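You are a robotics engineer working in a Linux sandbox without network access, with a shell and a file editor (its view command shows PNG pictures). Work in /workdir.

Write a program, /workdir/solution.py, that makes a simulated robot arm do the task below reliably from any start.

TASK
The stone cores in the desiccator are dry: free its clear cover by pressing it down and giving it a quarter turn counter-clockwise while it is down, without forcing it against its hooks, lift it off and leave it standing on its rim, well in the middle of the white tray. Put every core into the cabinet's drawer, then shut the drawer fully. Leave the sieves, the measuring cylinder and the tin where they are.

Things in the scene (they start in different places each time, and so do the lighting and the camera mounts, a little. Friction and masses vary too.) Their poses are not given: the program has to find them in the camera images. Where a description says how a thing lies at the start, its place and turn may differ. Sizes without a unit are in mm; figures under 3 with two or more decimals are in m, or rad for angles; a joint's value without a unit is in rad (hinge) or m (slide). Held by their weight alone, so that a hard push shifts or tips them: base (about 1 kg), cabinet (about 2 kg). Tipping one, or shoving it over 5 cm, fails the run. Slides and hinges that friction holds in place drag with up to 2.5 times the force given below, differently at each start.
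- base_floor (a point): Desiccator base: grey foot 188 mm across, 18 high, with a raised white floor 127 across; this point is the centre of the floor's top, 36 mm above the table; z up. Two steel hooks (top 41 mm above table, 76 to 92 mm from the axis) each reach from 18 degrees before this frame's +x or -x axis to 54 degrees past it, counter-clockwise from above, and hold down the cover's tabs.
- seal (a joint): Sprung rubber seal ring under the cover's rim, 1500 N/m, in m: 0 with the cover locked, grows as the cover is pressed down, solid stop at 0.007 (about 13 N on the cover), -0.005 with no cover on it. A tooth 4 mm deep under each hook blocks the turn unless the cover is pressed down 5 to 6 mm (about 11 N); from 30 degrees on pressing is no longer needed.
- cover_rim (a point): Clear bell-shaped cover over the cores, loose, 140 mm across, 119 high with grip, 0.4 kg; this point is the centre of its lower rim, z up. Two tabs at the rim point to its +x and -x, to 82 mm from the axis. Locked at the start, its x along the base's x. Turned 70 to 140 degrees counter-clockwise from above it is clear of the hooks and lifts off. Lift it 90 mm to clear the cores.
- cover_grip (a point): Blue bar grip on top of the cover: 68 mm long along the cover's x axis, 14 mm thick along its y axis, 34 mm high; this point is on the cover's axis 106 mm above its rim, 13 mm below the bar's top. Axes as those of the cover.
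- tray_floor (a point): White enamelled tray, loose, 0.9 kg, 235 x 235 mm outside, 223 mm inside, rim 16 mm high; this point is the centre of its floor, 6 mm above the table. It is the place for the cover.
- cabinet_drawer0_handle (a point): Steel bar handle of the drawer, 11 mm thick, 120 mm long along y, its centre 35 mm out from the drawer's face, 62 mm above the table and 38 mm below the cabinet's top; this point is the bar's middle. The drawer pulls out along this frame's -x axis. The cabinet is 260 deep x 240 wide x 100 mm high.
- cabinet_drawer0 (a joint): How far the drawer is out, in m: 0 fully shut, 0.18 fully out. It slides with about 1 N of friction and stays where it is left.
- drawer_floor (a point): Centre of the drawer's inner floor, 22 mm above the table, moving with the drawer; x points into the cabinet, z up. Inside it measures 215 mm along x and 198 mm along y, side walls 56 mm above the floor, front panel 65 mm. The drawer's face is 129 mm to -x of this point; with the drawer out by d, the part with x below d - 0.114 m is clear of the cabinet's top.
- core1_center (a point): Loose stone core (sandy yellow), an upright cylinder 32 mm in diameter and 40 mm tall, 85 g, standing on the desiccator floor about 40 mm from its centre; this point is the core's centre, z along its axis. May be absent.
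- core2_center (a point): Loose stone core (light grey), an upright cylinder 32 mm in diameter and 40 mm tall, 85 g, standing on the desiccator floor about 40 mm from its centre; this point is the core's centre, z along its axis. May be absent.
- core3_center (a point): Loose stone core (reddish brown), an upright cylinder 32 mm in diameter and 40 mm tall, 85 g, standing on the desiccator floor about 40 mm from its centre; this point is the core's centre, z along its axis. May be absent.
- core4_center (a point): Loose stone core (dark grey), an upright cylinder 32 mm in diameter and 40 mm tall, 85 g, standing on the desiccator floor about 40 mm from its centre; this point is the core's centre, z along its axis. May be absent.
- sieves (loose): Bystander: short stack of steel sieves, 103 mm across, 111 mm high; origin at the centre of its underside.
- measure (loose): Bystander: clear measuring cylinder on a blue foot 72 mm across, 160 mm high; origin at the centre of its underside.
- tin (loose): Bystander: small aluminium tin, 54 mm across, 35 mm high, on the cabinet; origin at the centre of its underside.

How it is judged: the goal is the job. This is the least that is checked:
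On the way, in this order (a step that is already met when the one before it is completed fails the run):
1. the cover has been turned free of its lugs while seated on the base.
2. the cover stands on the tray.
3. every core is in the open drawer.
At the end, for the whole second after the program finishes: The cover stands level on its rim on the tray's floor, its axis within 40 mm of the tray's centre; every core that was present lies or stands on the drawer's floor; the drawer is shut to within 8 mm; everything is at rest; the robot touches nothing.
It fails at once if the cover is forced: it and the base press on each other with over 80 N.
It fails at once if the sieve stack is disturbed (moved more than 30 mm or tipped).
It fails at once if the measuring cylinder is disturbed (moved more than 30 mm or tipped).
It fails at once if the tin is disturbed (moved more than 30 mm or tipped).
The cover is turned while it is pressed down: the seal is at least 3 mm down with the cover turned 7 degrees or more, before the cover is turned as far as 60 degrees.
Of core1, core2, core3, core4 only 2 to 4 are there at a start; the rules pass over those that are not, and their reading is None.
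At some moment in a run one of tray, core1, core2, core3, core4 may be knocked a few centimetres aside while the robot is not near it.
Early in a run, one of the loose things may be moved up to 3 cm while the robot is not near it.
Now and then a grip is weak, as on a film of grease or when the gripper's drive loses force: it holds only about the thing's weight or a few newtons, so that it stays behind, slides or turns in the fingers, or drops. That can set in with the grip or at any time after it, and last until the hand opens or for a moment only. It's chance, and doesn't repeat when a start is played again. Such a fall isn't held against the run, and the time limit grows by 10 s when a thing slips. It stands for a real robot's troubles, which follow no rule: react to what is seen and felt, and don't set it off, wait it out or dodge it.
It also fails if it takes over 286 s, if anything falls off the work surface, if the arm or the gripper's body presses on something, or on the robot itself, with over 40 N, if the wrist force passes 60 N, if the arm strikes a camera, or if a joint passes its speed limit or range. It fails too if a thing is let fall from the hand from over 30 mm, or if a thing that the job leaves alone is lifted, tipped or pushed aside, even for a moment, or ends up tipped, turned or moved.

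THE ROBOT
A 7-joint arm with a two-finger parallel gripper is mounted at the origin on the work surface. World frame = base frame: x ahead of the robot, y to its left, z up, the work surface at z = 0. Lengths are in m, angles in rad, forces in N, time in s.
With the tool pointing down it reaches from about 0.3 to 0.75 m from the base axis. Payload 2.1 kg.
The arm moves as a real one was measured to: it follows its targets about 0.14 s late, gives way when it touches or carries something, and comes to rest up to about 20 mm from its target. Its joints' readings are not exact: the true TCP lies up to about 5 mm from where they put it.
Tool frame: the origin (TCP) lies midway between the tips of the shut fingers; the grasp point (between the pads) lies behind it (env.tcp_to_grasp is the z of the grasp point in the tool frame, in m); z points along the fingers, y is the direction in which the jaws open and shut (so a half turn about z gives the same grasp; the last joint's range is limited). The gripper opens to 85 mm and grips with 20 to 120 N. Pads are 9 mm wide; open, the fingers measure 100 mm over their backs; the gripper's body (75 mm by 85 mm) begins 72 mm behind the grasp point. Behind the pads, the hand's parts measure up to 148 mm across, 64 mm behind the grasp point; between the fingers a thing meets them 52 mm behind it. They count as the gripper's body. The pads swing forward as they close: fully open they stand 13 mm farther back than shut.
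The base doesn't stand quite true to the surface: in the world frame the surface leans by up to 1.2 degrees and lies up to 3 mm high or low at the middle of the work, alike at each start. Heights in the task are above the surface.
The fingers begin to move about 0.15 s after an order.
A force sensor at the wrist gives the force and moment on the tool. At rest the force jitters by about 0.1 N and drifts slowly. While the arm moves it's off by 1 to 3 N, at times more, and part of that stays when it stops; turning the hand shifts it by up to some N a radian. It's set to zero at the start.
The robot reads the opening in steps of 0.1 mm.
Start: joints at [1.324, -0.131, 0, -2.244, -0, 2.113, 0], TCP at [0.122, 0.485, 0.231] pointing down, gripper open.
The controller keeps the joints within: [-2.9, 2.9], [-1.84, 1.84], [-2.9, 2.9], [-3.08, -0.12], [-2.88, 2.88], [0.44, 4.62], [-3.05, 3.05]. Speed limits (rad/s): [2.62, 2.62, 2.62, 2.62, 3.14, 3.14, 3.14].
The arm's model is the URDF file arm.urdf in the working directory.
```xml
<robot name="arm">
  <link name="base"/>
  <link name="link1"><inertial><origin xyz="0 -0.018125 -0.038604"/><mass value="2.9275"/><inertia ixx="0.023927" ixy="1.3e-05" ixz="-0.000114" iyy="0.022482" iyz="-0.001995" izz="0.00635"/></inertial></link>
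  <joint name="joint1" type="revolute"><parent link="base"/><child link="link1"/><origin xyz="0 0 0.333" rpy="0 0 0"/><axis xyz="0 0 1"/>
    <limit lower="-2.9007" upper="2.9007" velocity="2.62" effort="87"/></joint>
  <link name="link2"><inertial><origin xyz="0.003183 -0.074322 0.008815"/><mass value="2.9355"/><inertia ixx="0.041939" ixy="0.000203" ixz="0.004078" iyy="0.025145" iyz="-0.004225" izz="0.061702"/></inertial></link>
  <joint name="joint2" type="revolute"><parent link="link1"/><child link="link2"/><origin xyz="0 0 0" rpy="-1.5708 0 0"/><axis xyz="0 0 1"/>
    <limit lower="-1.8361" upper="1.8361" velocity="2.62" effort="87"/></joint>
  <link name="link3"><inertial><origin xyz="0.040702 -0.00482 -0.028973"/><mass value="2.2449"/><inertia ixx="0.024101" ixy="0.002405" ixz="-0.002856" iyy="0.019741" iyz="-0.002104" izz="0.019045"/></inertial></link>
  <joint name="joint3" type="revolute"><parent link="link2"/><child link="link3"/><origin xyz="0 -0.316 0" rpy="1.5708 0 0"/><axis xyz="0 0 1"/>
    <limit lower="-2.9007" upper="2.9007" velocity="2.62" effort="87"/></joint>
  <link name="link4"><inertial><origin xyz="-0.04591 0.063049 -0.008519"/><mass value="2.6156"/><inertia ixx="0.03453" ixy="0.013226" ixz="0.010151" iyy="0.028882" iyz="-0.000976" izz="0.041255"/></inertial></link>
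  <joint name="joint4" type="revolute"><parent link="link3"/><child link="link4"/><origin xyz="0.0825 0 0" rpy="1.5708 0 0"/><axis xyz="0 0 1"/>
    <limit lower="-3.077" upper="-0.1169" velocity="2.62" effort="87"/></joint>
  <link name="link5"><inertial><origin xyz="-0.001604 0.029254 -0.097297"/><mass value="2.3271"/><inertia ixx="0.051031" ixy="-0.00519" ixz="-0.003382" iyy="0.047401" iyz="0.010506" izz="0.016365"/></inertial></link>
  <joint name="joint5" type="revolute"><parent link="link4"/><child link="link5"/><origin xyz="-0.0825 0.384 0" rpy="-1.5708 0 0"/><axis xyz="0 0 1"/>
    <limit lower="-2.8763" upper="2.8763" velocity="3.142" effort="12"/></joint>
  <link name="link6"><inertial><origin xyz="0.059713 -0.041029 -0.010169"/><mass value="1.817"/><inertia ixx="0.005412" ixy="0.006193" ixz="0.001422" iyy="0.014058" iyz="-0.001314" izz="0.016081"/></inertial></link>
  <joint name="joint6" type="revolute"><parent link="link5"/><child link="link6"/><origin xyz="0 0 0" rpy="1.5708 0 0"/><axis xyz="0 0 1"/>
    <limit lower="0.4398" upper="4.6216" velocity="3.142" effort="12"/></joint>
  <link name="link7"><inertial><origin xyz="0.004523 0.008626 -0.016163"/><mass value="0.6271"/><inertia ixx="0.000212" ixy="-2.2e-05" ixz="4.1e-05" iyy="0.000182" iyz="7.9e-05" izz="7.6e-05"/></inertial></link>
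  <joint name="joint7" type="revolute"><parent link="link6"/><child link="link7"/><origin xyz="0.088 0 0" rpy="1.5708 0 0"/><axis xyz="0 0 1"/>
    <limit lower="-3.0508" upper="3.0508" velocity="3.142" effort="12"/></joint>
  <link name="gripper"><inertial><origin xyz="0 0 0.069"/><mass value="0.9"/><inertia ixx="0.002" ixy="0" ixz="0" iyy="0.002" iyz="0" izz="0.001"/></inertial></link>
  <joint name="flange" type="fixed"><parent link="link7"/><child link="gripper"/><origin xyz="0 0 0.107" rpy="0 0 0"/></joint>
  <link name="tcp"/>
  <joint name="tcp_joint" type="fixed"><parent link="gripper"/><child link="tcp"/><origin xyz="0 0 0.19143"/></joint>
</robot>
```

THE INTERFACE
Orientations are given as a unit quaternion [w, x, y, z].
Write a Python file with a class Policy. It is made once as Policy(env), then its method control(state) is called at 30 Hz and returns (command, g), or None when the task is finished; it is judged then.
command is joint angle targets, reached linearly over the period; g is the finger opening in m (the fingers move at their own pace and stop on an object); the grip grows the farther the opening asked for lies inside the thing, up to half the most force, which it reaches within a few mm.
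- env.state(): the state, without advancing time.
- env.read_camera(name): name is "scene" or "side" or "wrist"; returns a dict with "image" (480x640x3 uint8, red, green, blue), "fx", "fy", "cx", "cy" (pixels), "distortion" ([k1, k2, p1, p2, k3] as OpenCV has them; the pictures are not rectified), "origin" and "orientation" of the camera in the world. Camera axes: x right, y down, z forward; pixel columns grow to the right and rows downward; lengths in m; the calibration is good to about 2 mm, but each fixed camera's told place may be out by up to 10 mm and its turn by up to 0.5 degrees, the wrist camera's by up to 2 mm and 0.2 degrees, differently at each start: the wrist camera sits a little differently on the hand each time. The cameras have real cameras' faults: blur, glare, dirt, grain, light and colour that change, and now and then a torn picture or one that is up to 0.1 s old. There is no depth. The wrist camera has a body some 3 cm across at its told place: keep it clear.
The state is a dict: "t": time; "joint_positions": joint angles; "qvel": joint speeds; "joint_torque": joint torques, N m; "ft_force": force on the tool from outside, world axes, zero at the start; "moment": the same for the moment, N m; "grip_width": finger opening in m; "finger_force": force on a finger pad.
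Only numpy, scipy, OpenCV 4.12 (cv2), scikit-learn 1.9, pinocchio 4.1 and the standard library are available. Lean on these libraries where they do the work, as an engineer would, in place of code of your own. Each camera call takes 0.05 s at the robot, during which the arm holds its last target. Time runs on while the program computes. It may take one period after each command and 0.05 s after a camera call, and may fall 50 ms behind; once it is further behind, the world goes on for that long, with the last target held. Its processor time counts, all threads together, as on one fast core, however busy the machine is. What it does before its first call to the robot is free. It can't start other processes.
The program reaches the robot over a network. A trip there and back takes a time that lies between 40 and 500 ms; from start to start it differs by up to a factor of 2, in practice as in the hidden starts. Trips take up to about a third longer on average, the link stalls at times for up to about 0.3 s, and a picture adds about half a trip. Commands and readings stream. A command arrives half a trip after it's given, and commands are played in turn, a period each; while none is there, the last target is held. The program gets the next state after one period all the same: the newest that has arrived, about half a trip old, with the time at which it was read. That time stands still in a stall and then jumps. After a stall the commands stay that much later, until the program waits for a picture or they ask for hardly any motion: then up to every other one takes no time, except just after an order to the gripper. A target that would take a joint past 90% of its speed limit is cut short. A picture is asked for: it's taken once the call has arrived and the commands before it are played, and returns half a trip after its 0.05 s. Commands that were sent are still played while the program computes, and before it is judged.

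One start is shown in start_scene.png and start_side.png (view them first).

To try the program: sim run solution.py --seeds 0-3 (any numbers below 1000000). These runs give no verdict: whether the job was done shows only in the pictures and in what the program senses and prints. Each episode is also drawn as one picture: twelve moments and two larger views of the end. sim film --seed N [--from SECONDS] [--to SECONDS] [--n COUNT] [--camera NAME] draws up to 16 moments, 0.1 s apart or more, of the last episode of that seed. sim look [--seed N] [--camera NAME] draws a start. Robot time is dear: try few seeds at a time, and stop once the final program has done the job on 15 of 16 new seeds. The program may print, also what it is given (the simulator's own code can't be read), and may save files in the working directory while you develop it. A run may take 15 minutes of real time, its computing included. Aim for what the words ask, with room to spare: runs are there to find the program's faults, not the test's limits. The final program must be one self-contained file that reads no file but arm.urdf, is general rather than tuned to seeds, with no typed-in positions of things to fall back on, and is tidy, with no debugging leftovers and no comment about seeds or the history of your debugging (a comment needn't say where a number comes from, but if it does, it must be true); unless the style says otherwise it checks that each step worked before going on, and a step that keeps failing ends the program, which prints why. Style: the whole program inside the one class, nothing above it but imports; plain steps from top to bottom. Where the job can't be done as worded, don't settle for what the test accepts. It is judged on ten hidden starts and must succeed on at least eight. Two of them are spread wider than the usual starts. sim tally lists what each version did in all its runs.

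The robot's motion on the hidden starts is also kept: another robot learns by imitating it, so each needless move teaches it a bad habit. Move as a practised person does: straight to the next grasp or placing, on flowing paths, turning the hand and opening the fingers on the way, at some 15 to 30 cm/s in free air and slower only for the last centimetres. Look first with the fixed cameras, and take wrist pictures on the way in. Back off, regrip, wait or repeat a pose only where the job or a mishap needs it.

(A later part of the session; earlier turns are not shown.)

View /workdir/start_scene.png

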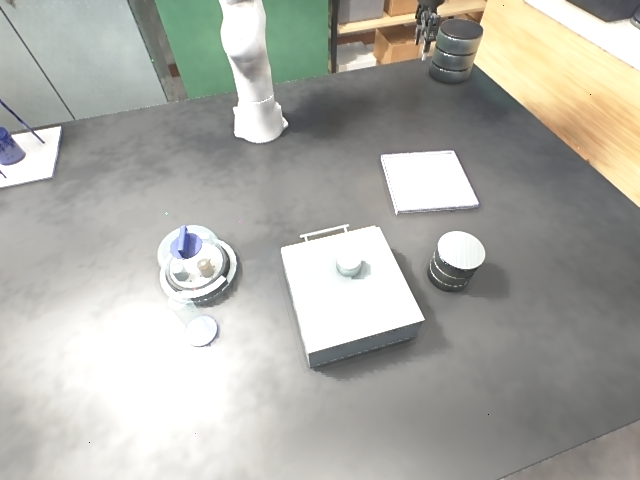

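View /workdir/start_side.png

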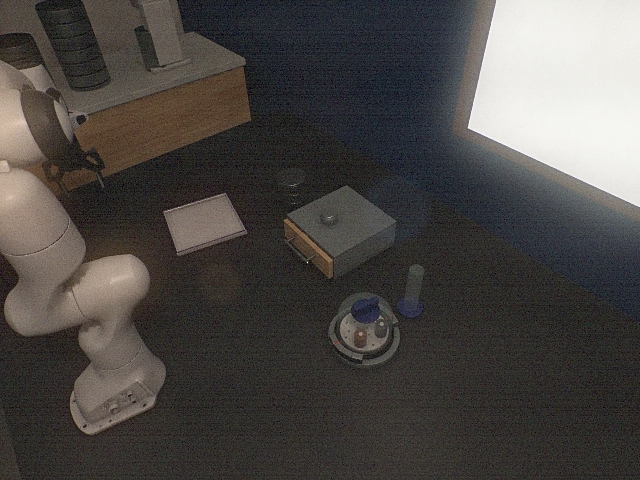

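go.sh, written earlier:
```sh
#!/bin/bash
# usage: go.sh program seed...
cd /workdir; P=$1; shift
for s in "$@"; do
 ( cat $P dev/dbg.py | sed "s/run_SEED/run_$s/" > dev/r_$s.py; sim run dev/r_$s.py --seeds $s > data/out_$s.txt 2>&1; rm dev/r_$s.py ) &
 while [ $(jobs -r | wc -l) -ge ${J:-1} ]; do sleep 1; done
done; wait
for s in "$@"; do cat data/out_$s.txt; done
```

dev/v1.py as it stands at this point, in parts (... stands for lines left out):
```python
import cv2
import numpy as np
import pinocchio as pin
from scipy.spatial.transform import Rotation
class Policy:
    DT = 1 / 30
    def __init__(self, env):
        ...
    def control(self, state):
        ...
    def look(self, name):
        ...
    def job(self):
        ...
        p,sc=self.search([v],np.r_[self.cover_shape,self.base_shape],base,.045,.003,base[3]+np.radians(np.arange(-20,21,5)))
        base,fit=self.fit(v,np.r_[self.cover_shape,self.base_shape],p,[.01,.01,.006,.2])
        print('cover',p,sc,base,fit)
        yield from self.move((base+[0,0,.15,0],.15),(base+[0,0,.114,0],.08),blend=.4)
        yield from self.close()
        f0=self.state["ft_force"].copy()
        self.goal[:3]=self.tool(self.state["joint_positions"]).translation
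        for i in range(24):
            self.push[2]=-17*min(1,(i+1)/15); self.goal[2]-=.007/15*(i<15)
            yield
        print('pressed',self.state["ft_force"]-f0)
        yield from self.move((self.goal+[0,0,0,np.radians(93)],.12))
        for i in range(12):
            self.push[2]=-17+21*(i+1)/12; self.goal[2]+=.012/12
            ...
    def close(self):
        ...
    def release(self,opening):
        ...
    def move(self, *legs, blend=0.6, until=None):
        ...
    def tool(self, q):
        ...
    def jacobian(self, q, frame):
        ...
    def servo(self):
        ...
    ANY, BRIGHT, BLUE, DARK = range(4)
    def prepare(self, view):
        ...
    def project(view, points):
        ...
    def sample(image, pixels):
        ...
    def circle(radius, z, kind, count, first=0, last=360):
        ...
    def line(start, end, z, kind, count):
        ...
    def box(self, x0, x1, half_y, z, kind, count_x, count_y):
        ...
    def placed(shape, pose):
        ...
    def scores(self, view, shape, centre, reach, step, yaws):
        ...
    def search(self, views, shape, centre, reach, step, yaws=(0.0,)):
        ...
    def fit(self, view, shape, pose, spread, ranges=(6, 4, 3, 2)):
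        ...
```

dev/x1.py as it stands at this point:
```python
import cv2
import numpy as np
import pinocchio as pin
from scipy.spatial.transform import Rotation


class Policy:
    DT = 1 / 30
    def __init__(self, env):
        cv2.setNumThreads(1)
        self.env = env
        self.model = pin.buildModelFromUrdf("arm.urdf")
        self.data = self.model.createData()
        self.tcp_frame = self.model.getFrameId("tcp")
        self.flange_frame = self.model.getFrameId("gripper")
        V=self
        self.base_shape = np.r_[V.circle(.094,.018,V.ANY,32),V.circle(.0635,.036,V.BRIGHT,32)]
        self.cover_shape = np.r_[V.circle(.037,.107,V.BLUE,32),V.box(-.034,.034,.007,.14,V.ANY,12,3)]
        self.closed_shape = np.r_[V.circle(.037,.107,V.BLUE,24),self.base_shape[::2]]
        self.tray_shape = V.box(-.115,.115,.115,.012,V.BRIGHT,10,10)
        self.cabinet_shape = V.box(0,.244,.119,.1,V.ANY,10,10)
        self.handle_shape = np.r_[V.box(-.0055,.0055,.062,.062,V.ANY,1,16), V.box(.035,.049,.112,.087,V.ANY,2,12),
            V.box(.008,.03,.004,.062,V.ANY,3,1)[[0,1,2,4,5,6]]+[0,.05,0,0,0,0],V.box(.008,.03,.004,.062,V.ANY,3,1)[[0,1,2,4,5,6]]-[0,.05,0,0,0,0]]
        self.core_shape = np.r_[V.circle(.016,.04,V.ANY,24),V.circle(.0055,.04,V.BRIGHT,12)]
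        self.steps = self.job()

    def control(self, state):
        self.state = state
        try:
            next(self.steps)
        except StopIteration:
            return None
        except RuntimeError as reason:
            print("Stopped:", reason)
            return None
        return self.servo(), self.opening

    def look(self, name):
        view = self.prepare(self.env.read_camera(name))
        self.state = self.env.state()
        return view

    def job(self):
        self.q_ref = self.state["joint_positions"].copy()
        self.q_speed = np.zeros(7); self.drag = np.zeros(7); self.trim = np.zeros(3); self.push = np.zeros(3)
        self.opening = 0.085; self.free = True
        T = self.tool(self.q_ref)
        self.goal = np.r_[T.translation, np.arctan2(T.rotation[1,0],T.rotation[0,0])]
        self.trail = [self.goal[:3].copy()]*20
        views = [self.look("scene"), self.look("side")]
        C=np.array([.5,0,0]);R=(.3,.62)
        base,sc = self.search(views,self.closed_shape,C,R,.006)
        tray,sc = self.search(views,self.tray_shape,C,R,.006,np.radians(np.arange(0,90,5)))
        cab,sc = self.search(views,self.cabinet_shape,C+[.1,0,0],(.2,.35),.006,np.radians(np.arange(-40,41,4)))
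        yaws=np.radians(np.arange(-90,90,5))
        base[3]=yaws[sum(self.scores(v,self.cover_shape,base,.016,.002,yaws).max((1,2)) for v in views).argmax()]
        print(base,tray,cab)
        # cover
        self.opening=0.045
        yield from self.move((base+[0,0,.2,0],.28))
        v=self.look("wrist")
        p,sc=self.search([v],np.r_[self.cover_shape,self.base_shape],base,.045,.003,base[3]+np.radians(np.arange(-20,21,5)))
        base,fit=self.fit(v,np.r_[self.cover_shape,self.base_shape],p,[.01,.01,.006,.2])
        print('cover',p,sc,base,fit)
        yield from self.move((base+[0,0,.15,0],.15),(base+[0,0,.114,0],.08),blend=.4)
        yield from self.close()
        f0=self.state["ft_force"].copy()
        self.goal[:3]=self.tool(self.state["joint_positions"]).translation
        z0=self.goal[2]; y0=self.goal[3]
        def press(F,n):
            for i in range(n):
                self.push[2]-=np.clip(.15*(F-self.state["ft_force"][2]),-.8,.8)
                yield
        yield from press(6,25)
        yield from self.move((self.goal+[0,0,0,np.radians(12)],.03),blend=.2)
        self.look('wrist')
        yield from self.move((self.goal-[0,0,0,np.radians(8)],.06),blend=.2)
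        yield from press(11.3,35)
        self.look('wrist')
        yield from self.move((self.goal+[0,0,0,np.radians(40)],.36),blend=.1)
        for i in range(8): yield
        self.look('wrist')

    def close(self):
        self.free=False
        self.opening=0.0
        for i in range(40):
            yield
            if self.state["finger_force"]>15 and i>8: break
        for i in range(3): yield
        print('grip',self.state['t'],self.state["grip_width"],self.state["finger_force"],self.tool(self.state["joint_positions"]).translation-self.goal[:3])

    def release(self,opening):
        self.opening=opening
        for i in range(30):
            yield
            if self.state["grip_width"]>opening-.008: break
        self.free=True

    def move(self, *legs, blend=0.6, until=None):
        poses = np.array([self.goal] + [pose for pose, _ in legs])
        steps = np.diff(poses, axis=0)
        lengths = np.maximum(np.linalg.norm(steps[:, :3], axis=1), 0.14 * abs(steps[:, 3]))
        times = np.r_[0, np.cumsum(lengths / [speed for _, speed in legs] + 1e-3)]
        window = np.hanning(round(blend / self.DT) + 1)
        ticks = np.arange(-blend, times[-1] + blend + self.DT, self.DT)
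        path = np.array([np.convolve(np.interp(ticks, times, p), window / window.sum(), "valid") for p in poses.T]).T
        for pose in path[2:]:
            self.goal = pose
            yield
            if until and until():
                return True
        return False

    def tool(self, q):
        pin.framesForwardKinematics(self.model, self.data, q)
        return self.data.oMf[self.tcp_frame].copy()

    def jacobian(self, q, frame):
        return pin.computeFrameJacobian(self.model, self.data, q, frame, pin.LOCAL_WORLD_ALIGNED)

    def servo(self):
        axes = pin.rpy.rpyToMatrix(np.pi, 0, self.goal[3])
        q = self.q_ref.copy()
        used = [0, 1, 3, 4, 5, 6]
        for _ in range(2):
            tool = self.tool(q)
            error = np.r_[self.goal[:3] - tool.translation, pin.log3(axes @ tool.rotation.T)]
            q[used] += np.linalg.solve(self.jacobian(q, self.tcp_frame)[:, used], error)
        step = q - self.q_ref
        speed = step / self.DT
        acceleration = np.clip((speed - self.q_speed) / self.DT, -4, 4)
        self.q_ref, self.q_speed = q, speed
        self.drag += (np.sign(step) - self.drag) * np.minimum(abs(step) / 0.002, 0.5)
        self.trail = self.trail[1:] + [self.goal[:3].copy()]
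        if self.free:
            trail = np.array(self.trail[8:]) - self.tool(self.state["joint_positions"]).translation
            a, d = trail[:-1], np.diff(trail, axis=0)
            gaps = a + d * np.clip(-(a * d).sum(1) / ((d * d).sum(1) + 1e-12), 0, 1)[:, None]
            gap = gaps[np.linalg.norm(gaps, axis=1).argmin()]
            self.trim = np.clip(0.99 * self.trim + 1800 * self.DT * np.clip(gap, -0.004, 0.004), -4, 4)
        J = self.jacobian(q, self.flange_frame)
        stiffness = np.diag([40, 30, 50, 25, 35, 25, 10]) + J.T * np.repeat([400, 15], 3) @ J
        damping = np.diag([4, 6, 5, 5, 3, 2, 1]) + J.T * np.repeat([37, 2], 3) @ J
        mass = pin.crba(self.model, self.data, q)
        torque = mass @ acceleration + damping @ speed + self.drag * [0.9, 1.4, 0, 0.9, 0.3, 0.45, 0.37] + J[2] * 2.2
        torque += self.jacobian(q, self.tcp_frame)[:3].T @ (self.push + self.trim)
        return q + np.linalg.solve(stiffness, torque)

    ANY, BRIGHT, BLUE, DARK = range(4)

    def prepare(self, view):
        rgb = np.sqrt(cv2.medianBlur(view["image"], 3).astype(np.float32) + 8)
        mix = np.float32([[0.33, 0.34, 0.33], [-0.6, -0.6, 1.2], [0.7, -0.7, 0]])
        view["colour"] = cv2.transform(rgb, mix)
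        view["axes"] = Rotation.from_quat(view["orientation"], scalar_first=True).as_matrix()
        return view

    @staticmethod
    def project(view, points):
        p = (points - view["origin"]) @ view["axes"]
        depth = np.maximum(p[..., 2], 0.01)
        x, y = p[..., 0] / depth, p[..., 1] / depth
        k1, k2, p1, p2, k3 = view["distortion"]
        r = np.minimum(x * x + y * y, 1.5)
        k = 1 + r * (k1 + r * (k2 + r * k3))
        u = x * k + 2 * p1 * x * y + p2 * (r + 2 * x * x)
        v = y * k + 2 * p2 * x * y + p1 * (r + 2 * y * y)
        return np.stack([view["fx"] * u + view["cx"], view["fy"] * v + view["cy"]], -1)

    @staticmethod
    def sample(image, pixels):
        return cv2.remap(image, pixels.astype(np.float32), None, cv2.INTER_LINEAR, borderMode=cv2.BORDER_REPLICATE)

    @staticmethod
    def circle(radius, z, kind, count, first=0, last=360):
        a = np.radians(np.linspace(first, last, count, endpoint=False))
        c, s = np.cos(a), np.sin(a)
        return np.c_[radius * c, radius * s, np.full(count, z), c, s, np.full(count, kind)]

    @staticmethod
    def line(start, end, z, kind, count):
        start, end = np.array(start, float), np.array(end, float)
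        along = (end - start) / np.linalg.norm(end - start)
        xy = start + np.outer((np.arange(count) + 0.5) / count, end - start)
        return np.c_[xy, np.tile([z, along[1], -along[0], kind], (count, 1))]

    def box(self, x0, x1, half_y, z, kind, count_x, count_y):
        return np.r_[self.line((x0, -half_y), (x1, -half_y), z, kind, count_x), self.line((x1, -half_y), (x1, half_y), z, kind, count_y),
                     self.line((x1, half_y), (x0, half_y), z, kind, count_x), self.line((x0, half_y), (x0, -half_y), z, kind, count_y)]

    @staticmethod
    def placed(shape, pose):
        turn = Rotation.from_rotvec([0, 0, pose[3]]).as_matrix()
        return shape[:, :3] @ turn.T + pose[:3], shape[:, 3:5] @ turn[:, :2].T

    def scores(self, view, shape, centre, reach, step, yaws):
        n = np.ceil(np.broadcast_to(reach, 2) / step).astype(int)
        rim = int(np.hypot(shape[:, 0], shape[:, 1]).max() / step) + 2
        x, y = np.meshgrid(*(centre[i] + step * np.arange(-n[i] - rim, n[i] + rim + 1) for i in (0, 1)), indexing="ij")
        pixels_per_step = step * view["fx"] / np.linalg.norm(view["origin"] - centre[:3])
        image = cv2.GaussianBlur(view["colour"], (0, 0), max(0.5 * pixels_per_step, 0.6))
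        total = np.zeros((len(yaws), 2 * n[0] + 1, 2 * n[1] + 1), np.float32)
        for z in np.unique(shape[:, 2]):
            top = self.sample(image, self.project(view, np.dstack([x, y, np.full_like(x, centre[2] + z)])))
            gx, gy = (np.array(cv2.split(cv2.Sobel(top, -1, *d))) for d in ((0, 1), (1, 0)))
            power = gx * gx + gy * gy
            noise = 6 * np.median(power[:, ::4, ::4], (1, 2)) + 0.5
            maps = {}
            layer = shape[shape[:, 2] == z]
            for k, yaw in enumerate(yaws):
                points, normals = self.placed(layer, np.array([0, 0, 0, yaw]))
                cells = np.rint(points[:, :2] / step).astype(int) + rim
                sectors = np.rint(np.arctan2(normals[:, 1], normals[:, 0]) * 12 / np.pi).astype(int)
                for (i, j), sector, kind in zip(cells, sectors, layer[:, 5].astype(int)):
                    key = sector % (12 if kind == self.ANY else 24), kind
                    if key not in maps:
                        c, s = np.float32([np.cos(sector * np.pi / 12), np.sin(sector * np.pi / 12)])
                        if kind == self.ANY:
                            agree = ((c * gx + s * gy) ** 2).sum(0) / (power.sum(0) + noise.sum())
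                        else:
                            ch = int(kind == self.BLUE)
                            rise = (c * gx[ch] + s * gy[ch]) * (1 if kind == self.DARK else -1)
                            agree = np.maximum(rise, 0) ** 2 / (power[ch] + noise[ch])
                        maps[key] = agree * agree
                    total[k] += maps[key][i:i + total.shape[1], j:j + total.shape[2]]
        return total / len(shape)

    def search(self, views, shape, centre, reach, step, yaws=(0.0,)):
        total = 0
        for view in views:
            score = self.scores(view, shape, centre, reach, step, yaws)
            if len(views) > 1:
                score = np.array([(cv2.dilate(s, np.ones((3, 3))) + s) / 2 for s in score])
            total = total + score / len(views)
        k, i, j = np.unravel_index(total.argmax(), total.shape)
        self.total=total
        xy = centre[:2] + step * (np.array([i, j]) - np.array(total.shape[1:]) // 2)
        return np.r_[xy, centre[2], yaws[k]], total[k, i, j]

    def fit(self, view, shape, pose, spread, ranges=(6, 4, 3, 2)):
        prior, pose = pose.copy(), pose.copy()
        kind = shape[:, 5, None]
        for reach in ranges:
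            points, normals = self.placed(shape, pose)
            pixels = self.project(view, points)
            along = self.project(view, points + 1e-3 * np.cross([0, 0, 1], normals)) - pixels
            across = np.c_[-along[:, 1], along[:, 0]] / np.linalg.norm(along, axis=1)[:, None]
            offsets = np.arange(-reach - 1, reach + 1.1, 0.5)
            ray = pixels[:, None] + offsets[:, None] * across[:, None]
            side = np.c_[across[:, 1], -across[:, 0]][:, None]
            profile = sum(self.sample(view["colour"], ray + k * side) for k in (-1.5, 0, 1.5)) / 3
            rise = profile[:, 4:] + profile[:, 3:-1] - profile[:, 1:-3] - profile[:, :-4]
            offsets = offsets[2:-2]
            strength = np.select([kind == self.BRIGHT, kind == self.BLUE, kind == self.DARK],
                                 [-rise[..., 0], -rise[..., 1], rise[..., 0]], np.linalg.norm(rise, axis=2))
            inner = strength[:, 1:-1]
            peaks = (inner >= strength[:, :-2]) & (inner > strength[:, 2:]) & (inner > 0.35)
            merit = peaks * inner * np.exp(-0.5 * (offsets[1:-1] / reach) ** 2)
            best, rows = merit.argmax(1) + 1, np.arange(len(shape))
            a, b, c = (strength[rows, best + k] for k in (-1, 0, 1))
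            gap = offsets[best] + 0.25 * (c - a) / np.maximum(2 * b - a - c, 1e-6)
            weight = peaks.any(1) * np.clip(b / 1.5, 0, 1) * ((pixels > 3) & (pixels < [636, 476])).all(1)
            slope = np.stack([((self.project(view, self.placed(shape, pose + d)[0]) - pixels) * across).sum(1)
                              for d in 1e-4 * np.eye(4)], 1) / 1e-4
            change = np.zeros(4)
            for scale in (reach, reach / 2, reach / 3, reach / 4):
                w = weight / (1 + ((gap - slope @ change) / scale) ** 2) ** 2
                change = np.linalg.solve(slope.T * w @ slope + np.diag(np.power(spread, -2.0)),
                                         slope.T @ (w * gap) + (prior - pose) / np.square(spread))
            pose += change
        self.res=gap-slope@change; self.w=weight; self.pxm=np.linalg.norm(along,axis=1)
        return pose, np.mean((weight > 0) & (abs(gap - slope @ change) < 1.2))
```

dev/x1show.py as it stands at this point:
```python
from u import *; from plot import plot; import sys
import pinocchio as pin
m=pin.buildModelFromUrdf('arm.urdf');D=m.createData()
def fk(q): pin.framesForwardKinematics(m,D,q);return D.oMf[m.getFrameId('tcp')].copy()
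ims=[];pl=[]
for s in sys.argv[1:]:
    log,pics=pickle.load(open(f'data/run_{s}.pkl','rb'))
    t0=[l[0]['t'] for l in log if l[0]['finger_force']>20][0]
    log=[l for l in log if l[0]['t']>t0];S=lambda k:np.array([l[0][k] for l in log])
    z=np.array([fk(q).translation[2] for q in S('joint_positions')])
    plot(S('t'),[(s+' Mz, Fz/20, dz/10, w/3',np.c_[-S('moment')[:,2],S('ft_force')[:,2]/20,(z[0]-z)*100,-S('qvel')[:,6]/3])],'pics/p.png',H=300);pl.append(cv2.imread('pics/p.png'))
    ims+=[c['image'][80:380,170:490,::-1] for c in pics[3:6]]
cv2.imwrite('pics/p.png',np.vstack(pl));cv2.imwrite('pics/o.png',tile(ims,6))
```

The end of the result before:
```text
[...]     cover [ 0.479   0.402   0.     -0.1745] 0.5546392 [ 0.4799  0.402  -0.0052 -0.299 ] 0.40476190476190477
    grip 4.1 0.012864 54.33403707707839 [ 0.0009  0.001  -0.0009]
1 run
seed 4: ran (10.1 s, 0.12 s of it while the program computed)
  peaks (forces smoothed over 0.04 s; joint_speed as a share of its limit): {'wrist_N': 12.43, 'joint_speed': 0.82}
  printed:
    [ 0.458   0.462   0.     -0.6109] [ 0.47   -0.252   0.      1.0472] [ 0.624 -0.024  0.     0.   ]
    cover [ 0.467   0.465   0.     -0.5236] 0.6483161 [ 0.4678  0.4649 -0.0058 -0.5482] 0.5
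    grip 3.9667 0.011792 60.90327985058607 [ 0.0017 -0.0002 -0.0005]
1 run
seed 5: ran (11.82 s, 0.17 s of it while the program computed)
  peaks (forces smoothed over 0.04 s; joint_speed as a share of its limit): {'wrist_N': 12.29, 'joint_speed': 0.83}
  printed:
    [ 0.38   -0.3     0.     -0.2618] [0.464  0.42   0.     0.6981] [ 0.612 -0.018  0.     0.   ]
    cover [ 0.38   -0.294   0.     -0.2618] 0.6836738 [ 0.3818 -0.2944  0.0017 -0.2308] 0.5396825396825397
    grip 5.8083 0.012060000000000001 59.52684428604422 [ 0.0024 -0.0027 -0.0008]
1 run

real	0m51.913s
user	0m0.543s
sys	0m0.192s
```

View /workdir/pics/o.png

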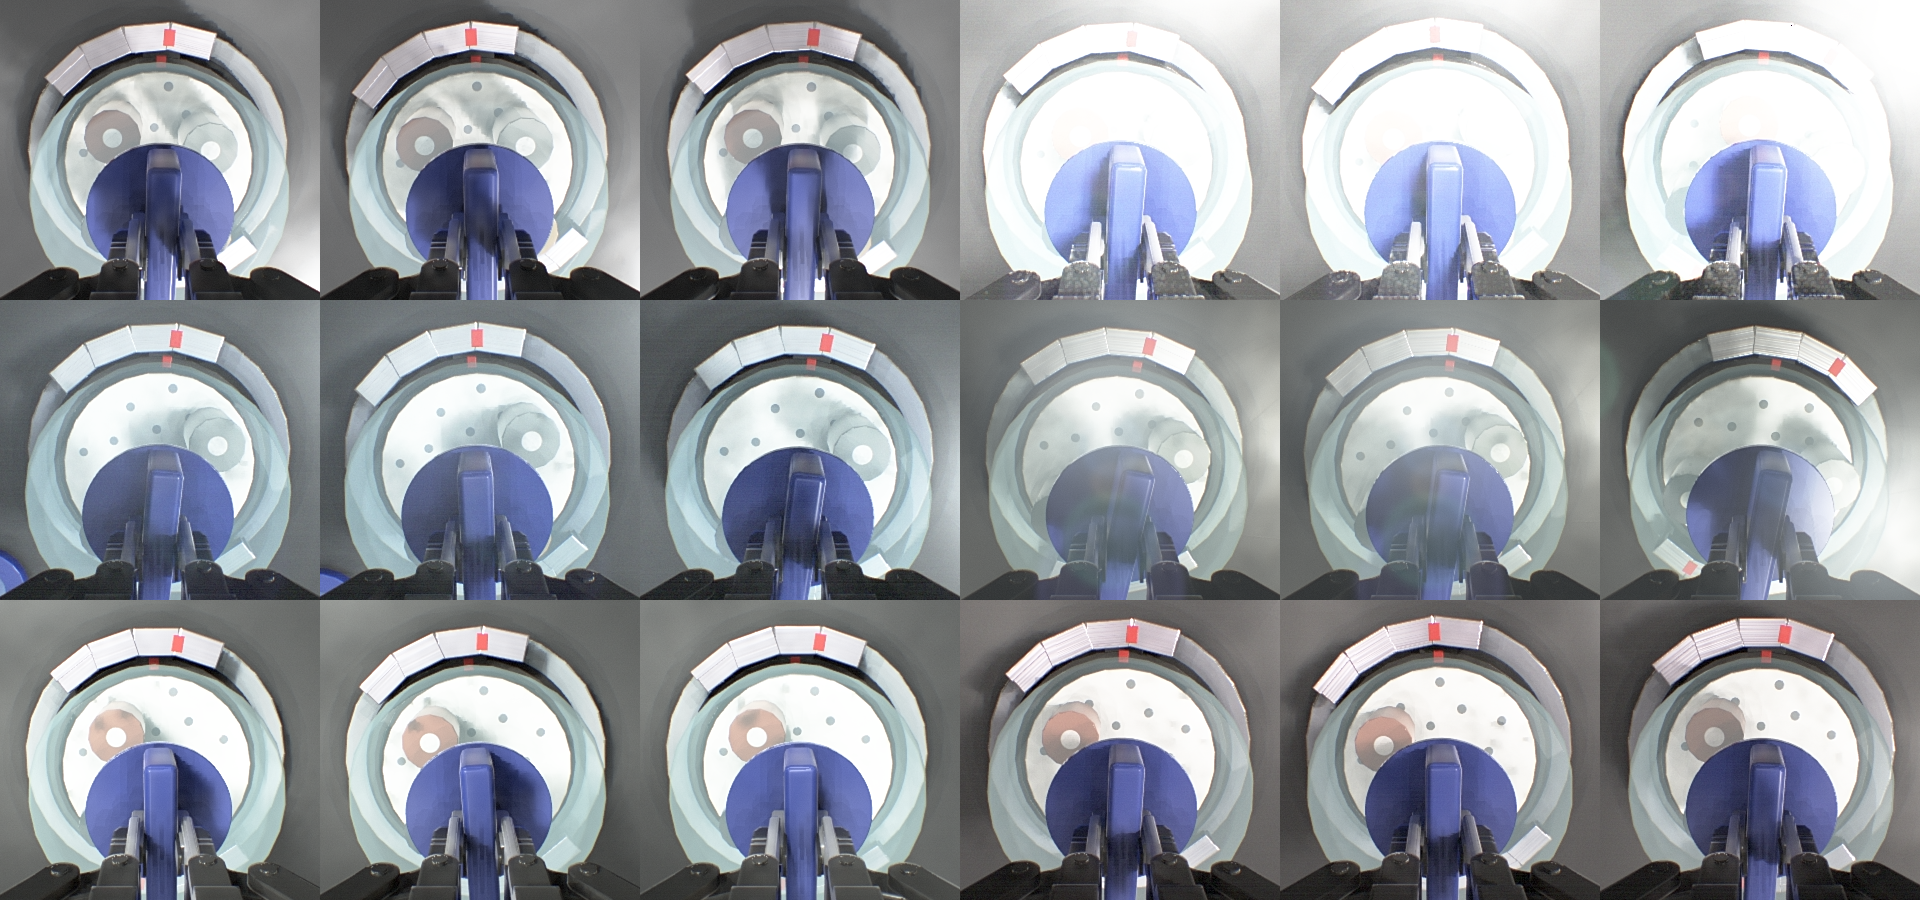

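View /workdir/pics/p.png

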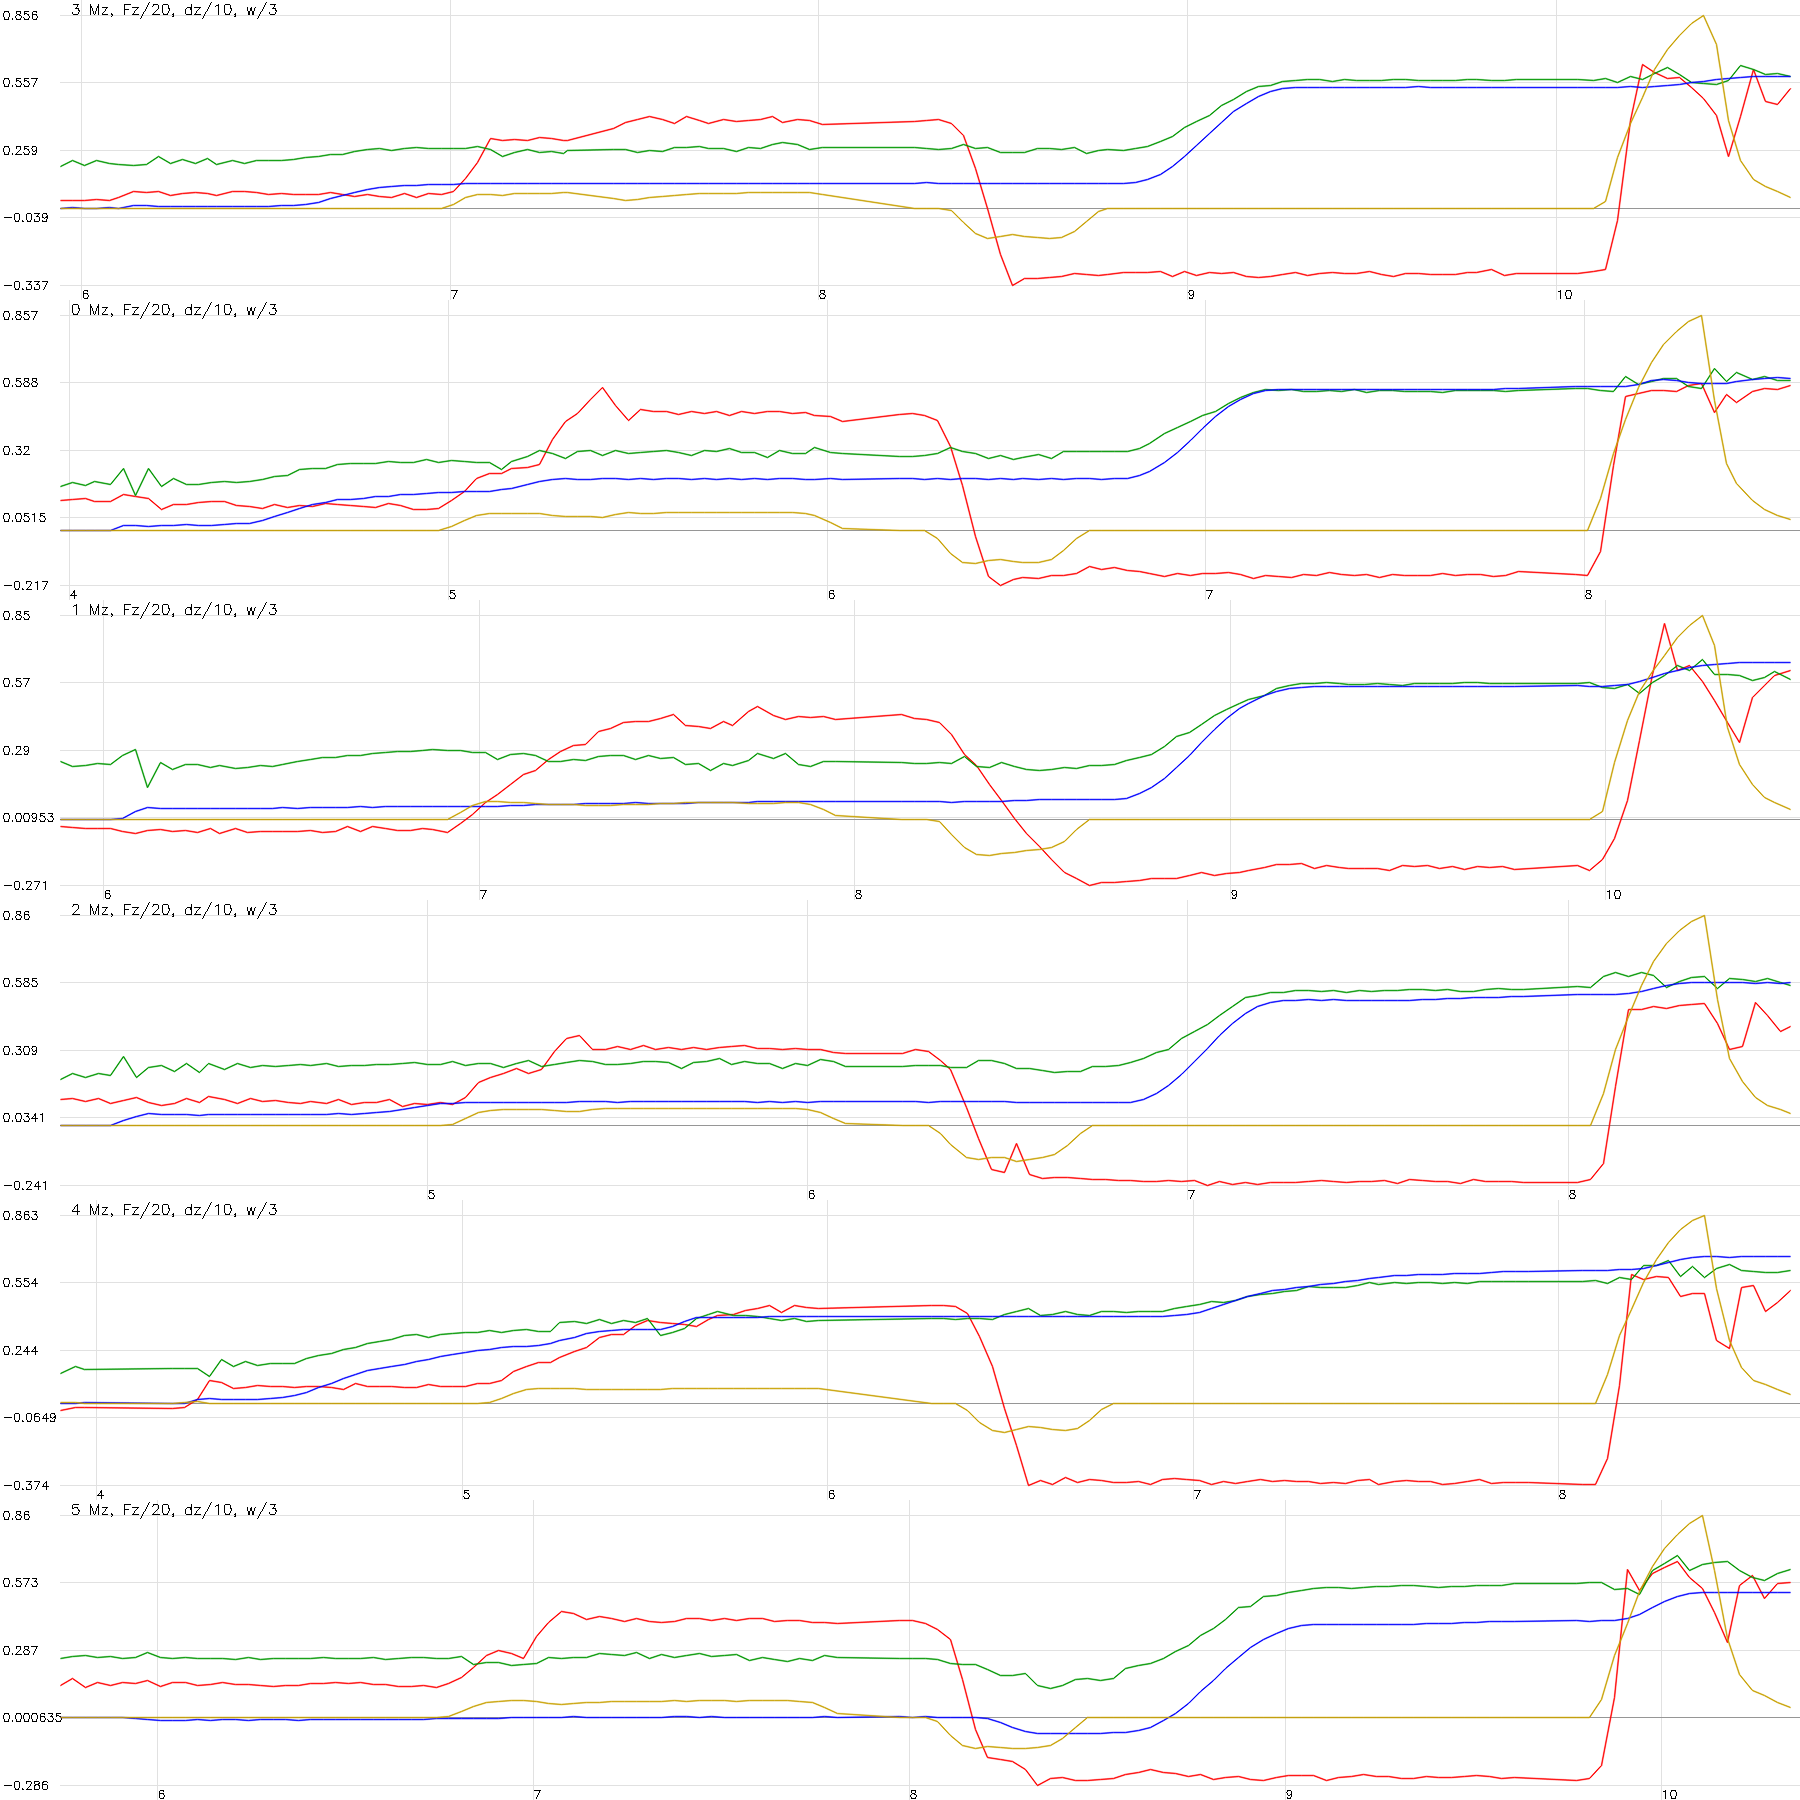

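```bash
cd /workdir; python - <<'E'
s=open('dev/v1.py').read()
a=s.index("        for i in range(24):");b=s.index("    def close(self)")
s=s[:a]+'''        z0=self.goal[2]; y0=self.goal[3]
        def press(F,n,w=0,r=0):
            for i in range(n):
                self.push[2]-=np.clip(.12*(F+r*i/n-self.state["ft_force"][2]),-.8,.8)
                self.goal=self.goal+[0,0,0,np.radians(w)/30]
                yield
        yield from press(8.5,25)
        for F in np.arange(8.5,15.5,1):
            yield from press(F,24,12,1)
            self.look('wrist')
        for F in [13,9,6]:
            yield from press(F,24,12)
            self.look('wrist')

'''+s[b:]
open('dev/x1.py','w').write(s)
s=open('dev/x1show.py').read()
s=s.replace("pics[3:6]","pics[3:13]").replace("tile(ims,6)","cv2.resize(tile(ims,10),None,fx=.6,fy=.6,interpolation=cv2.INTER_AREA)").replace("H=300","H=450").replace("-S('qvel')[:,6]/3","S('ft_force')[:,:2]/20")
open('dev/x1show.py','w').write(s)
E
J=4 dev/go.sh dev/x1.py 0 1 4 5 | grep seed; python dev/x1show.py 0 1 4 5
```

View /workdir/pics/o.png

View /workdir/pics/p.png

```text
seed 0: ran (15.38 s, 0.09 s of it while the program computed)
seed 0 drawn, picture: /workdir/pics/film_38_0.png
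seed 1: ran (17.41 s, 0.09 s of it while the program computed)
seed 1 drawn, picture: /workdir/pics/film_36_1.png
seed 4: ran (15.47 s, 0.1 s of it while the program computed)
seed 4 drawn, picture: /workdir/pics/film_37_4.png
seed 5: ran (17.27 s, 0.1 s of it while the program computed)
seed 5 drawn, picture: /workdir/pics/film_39_5.png
```

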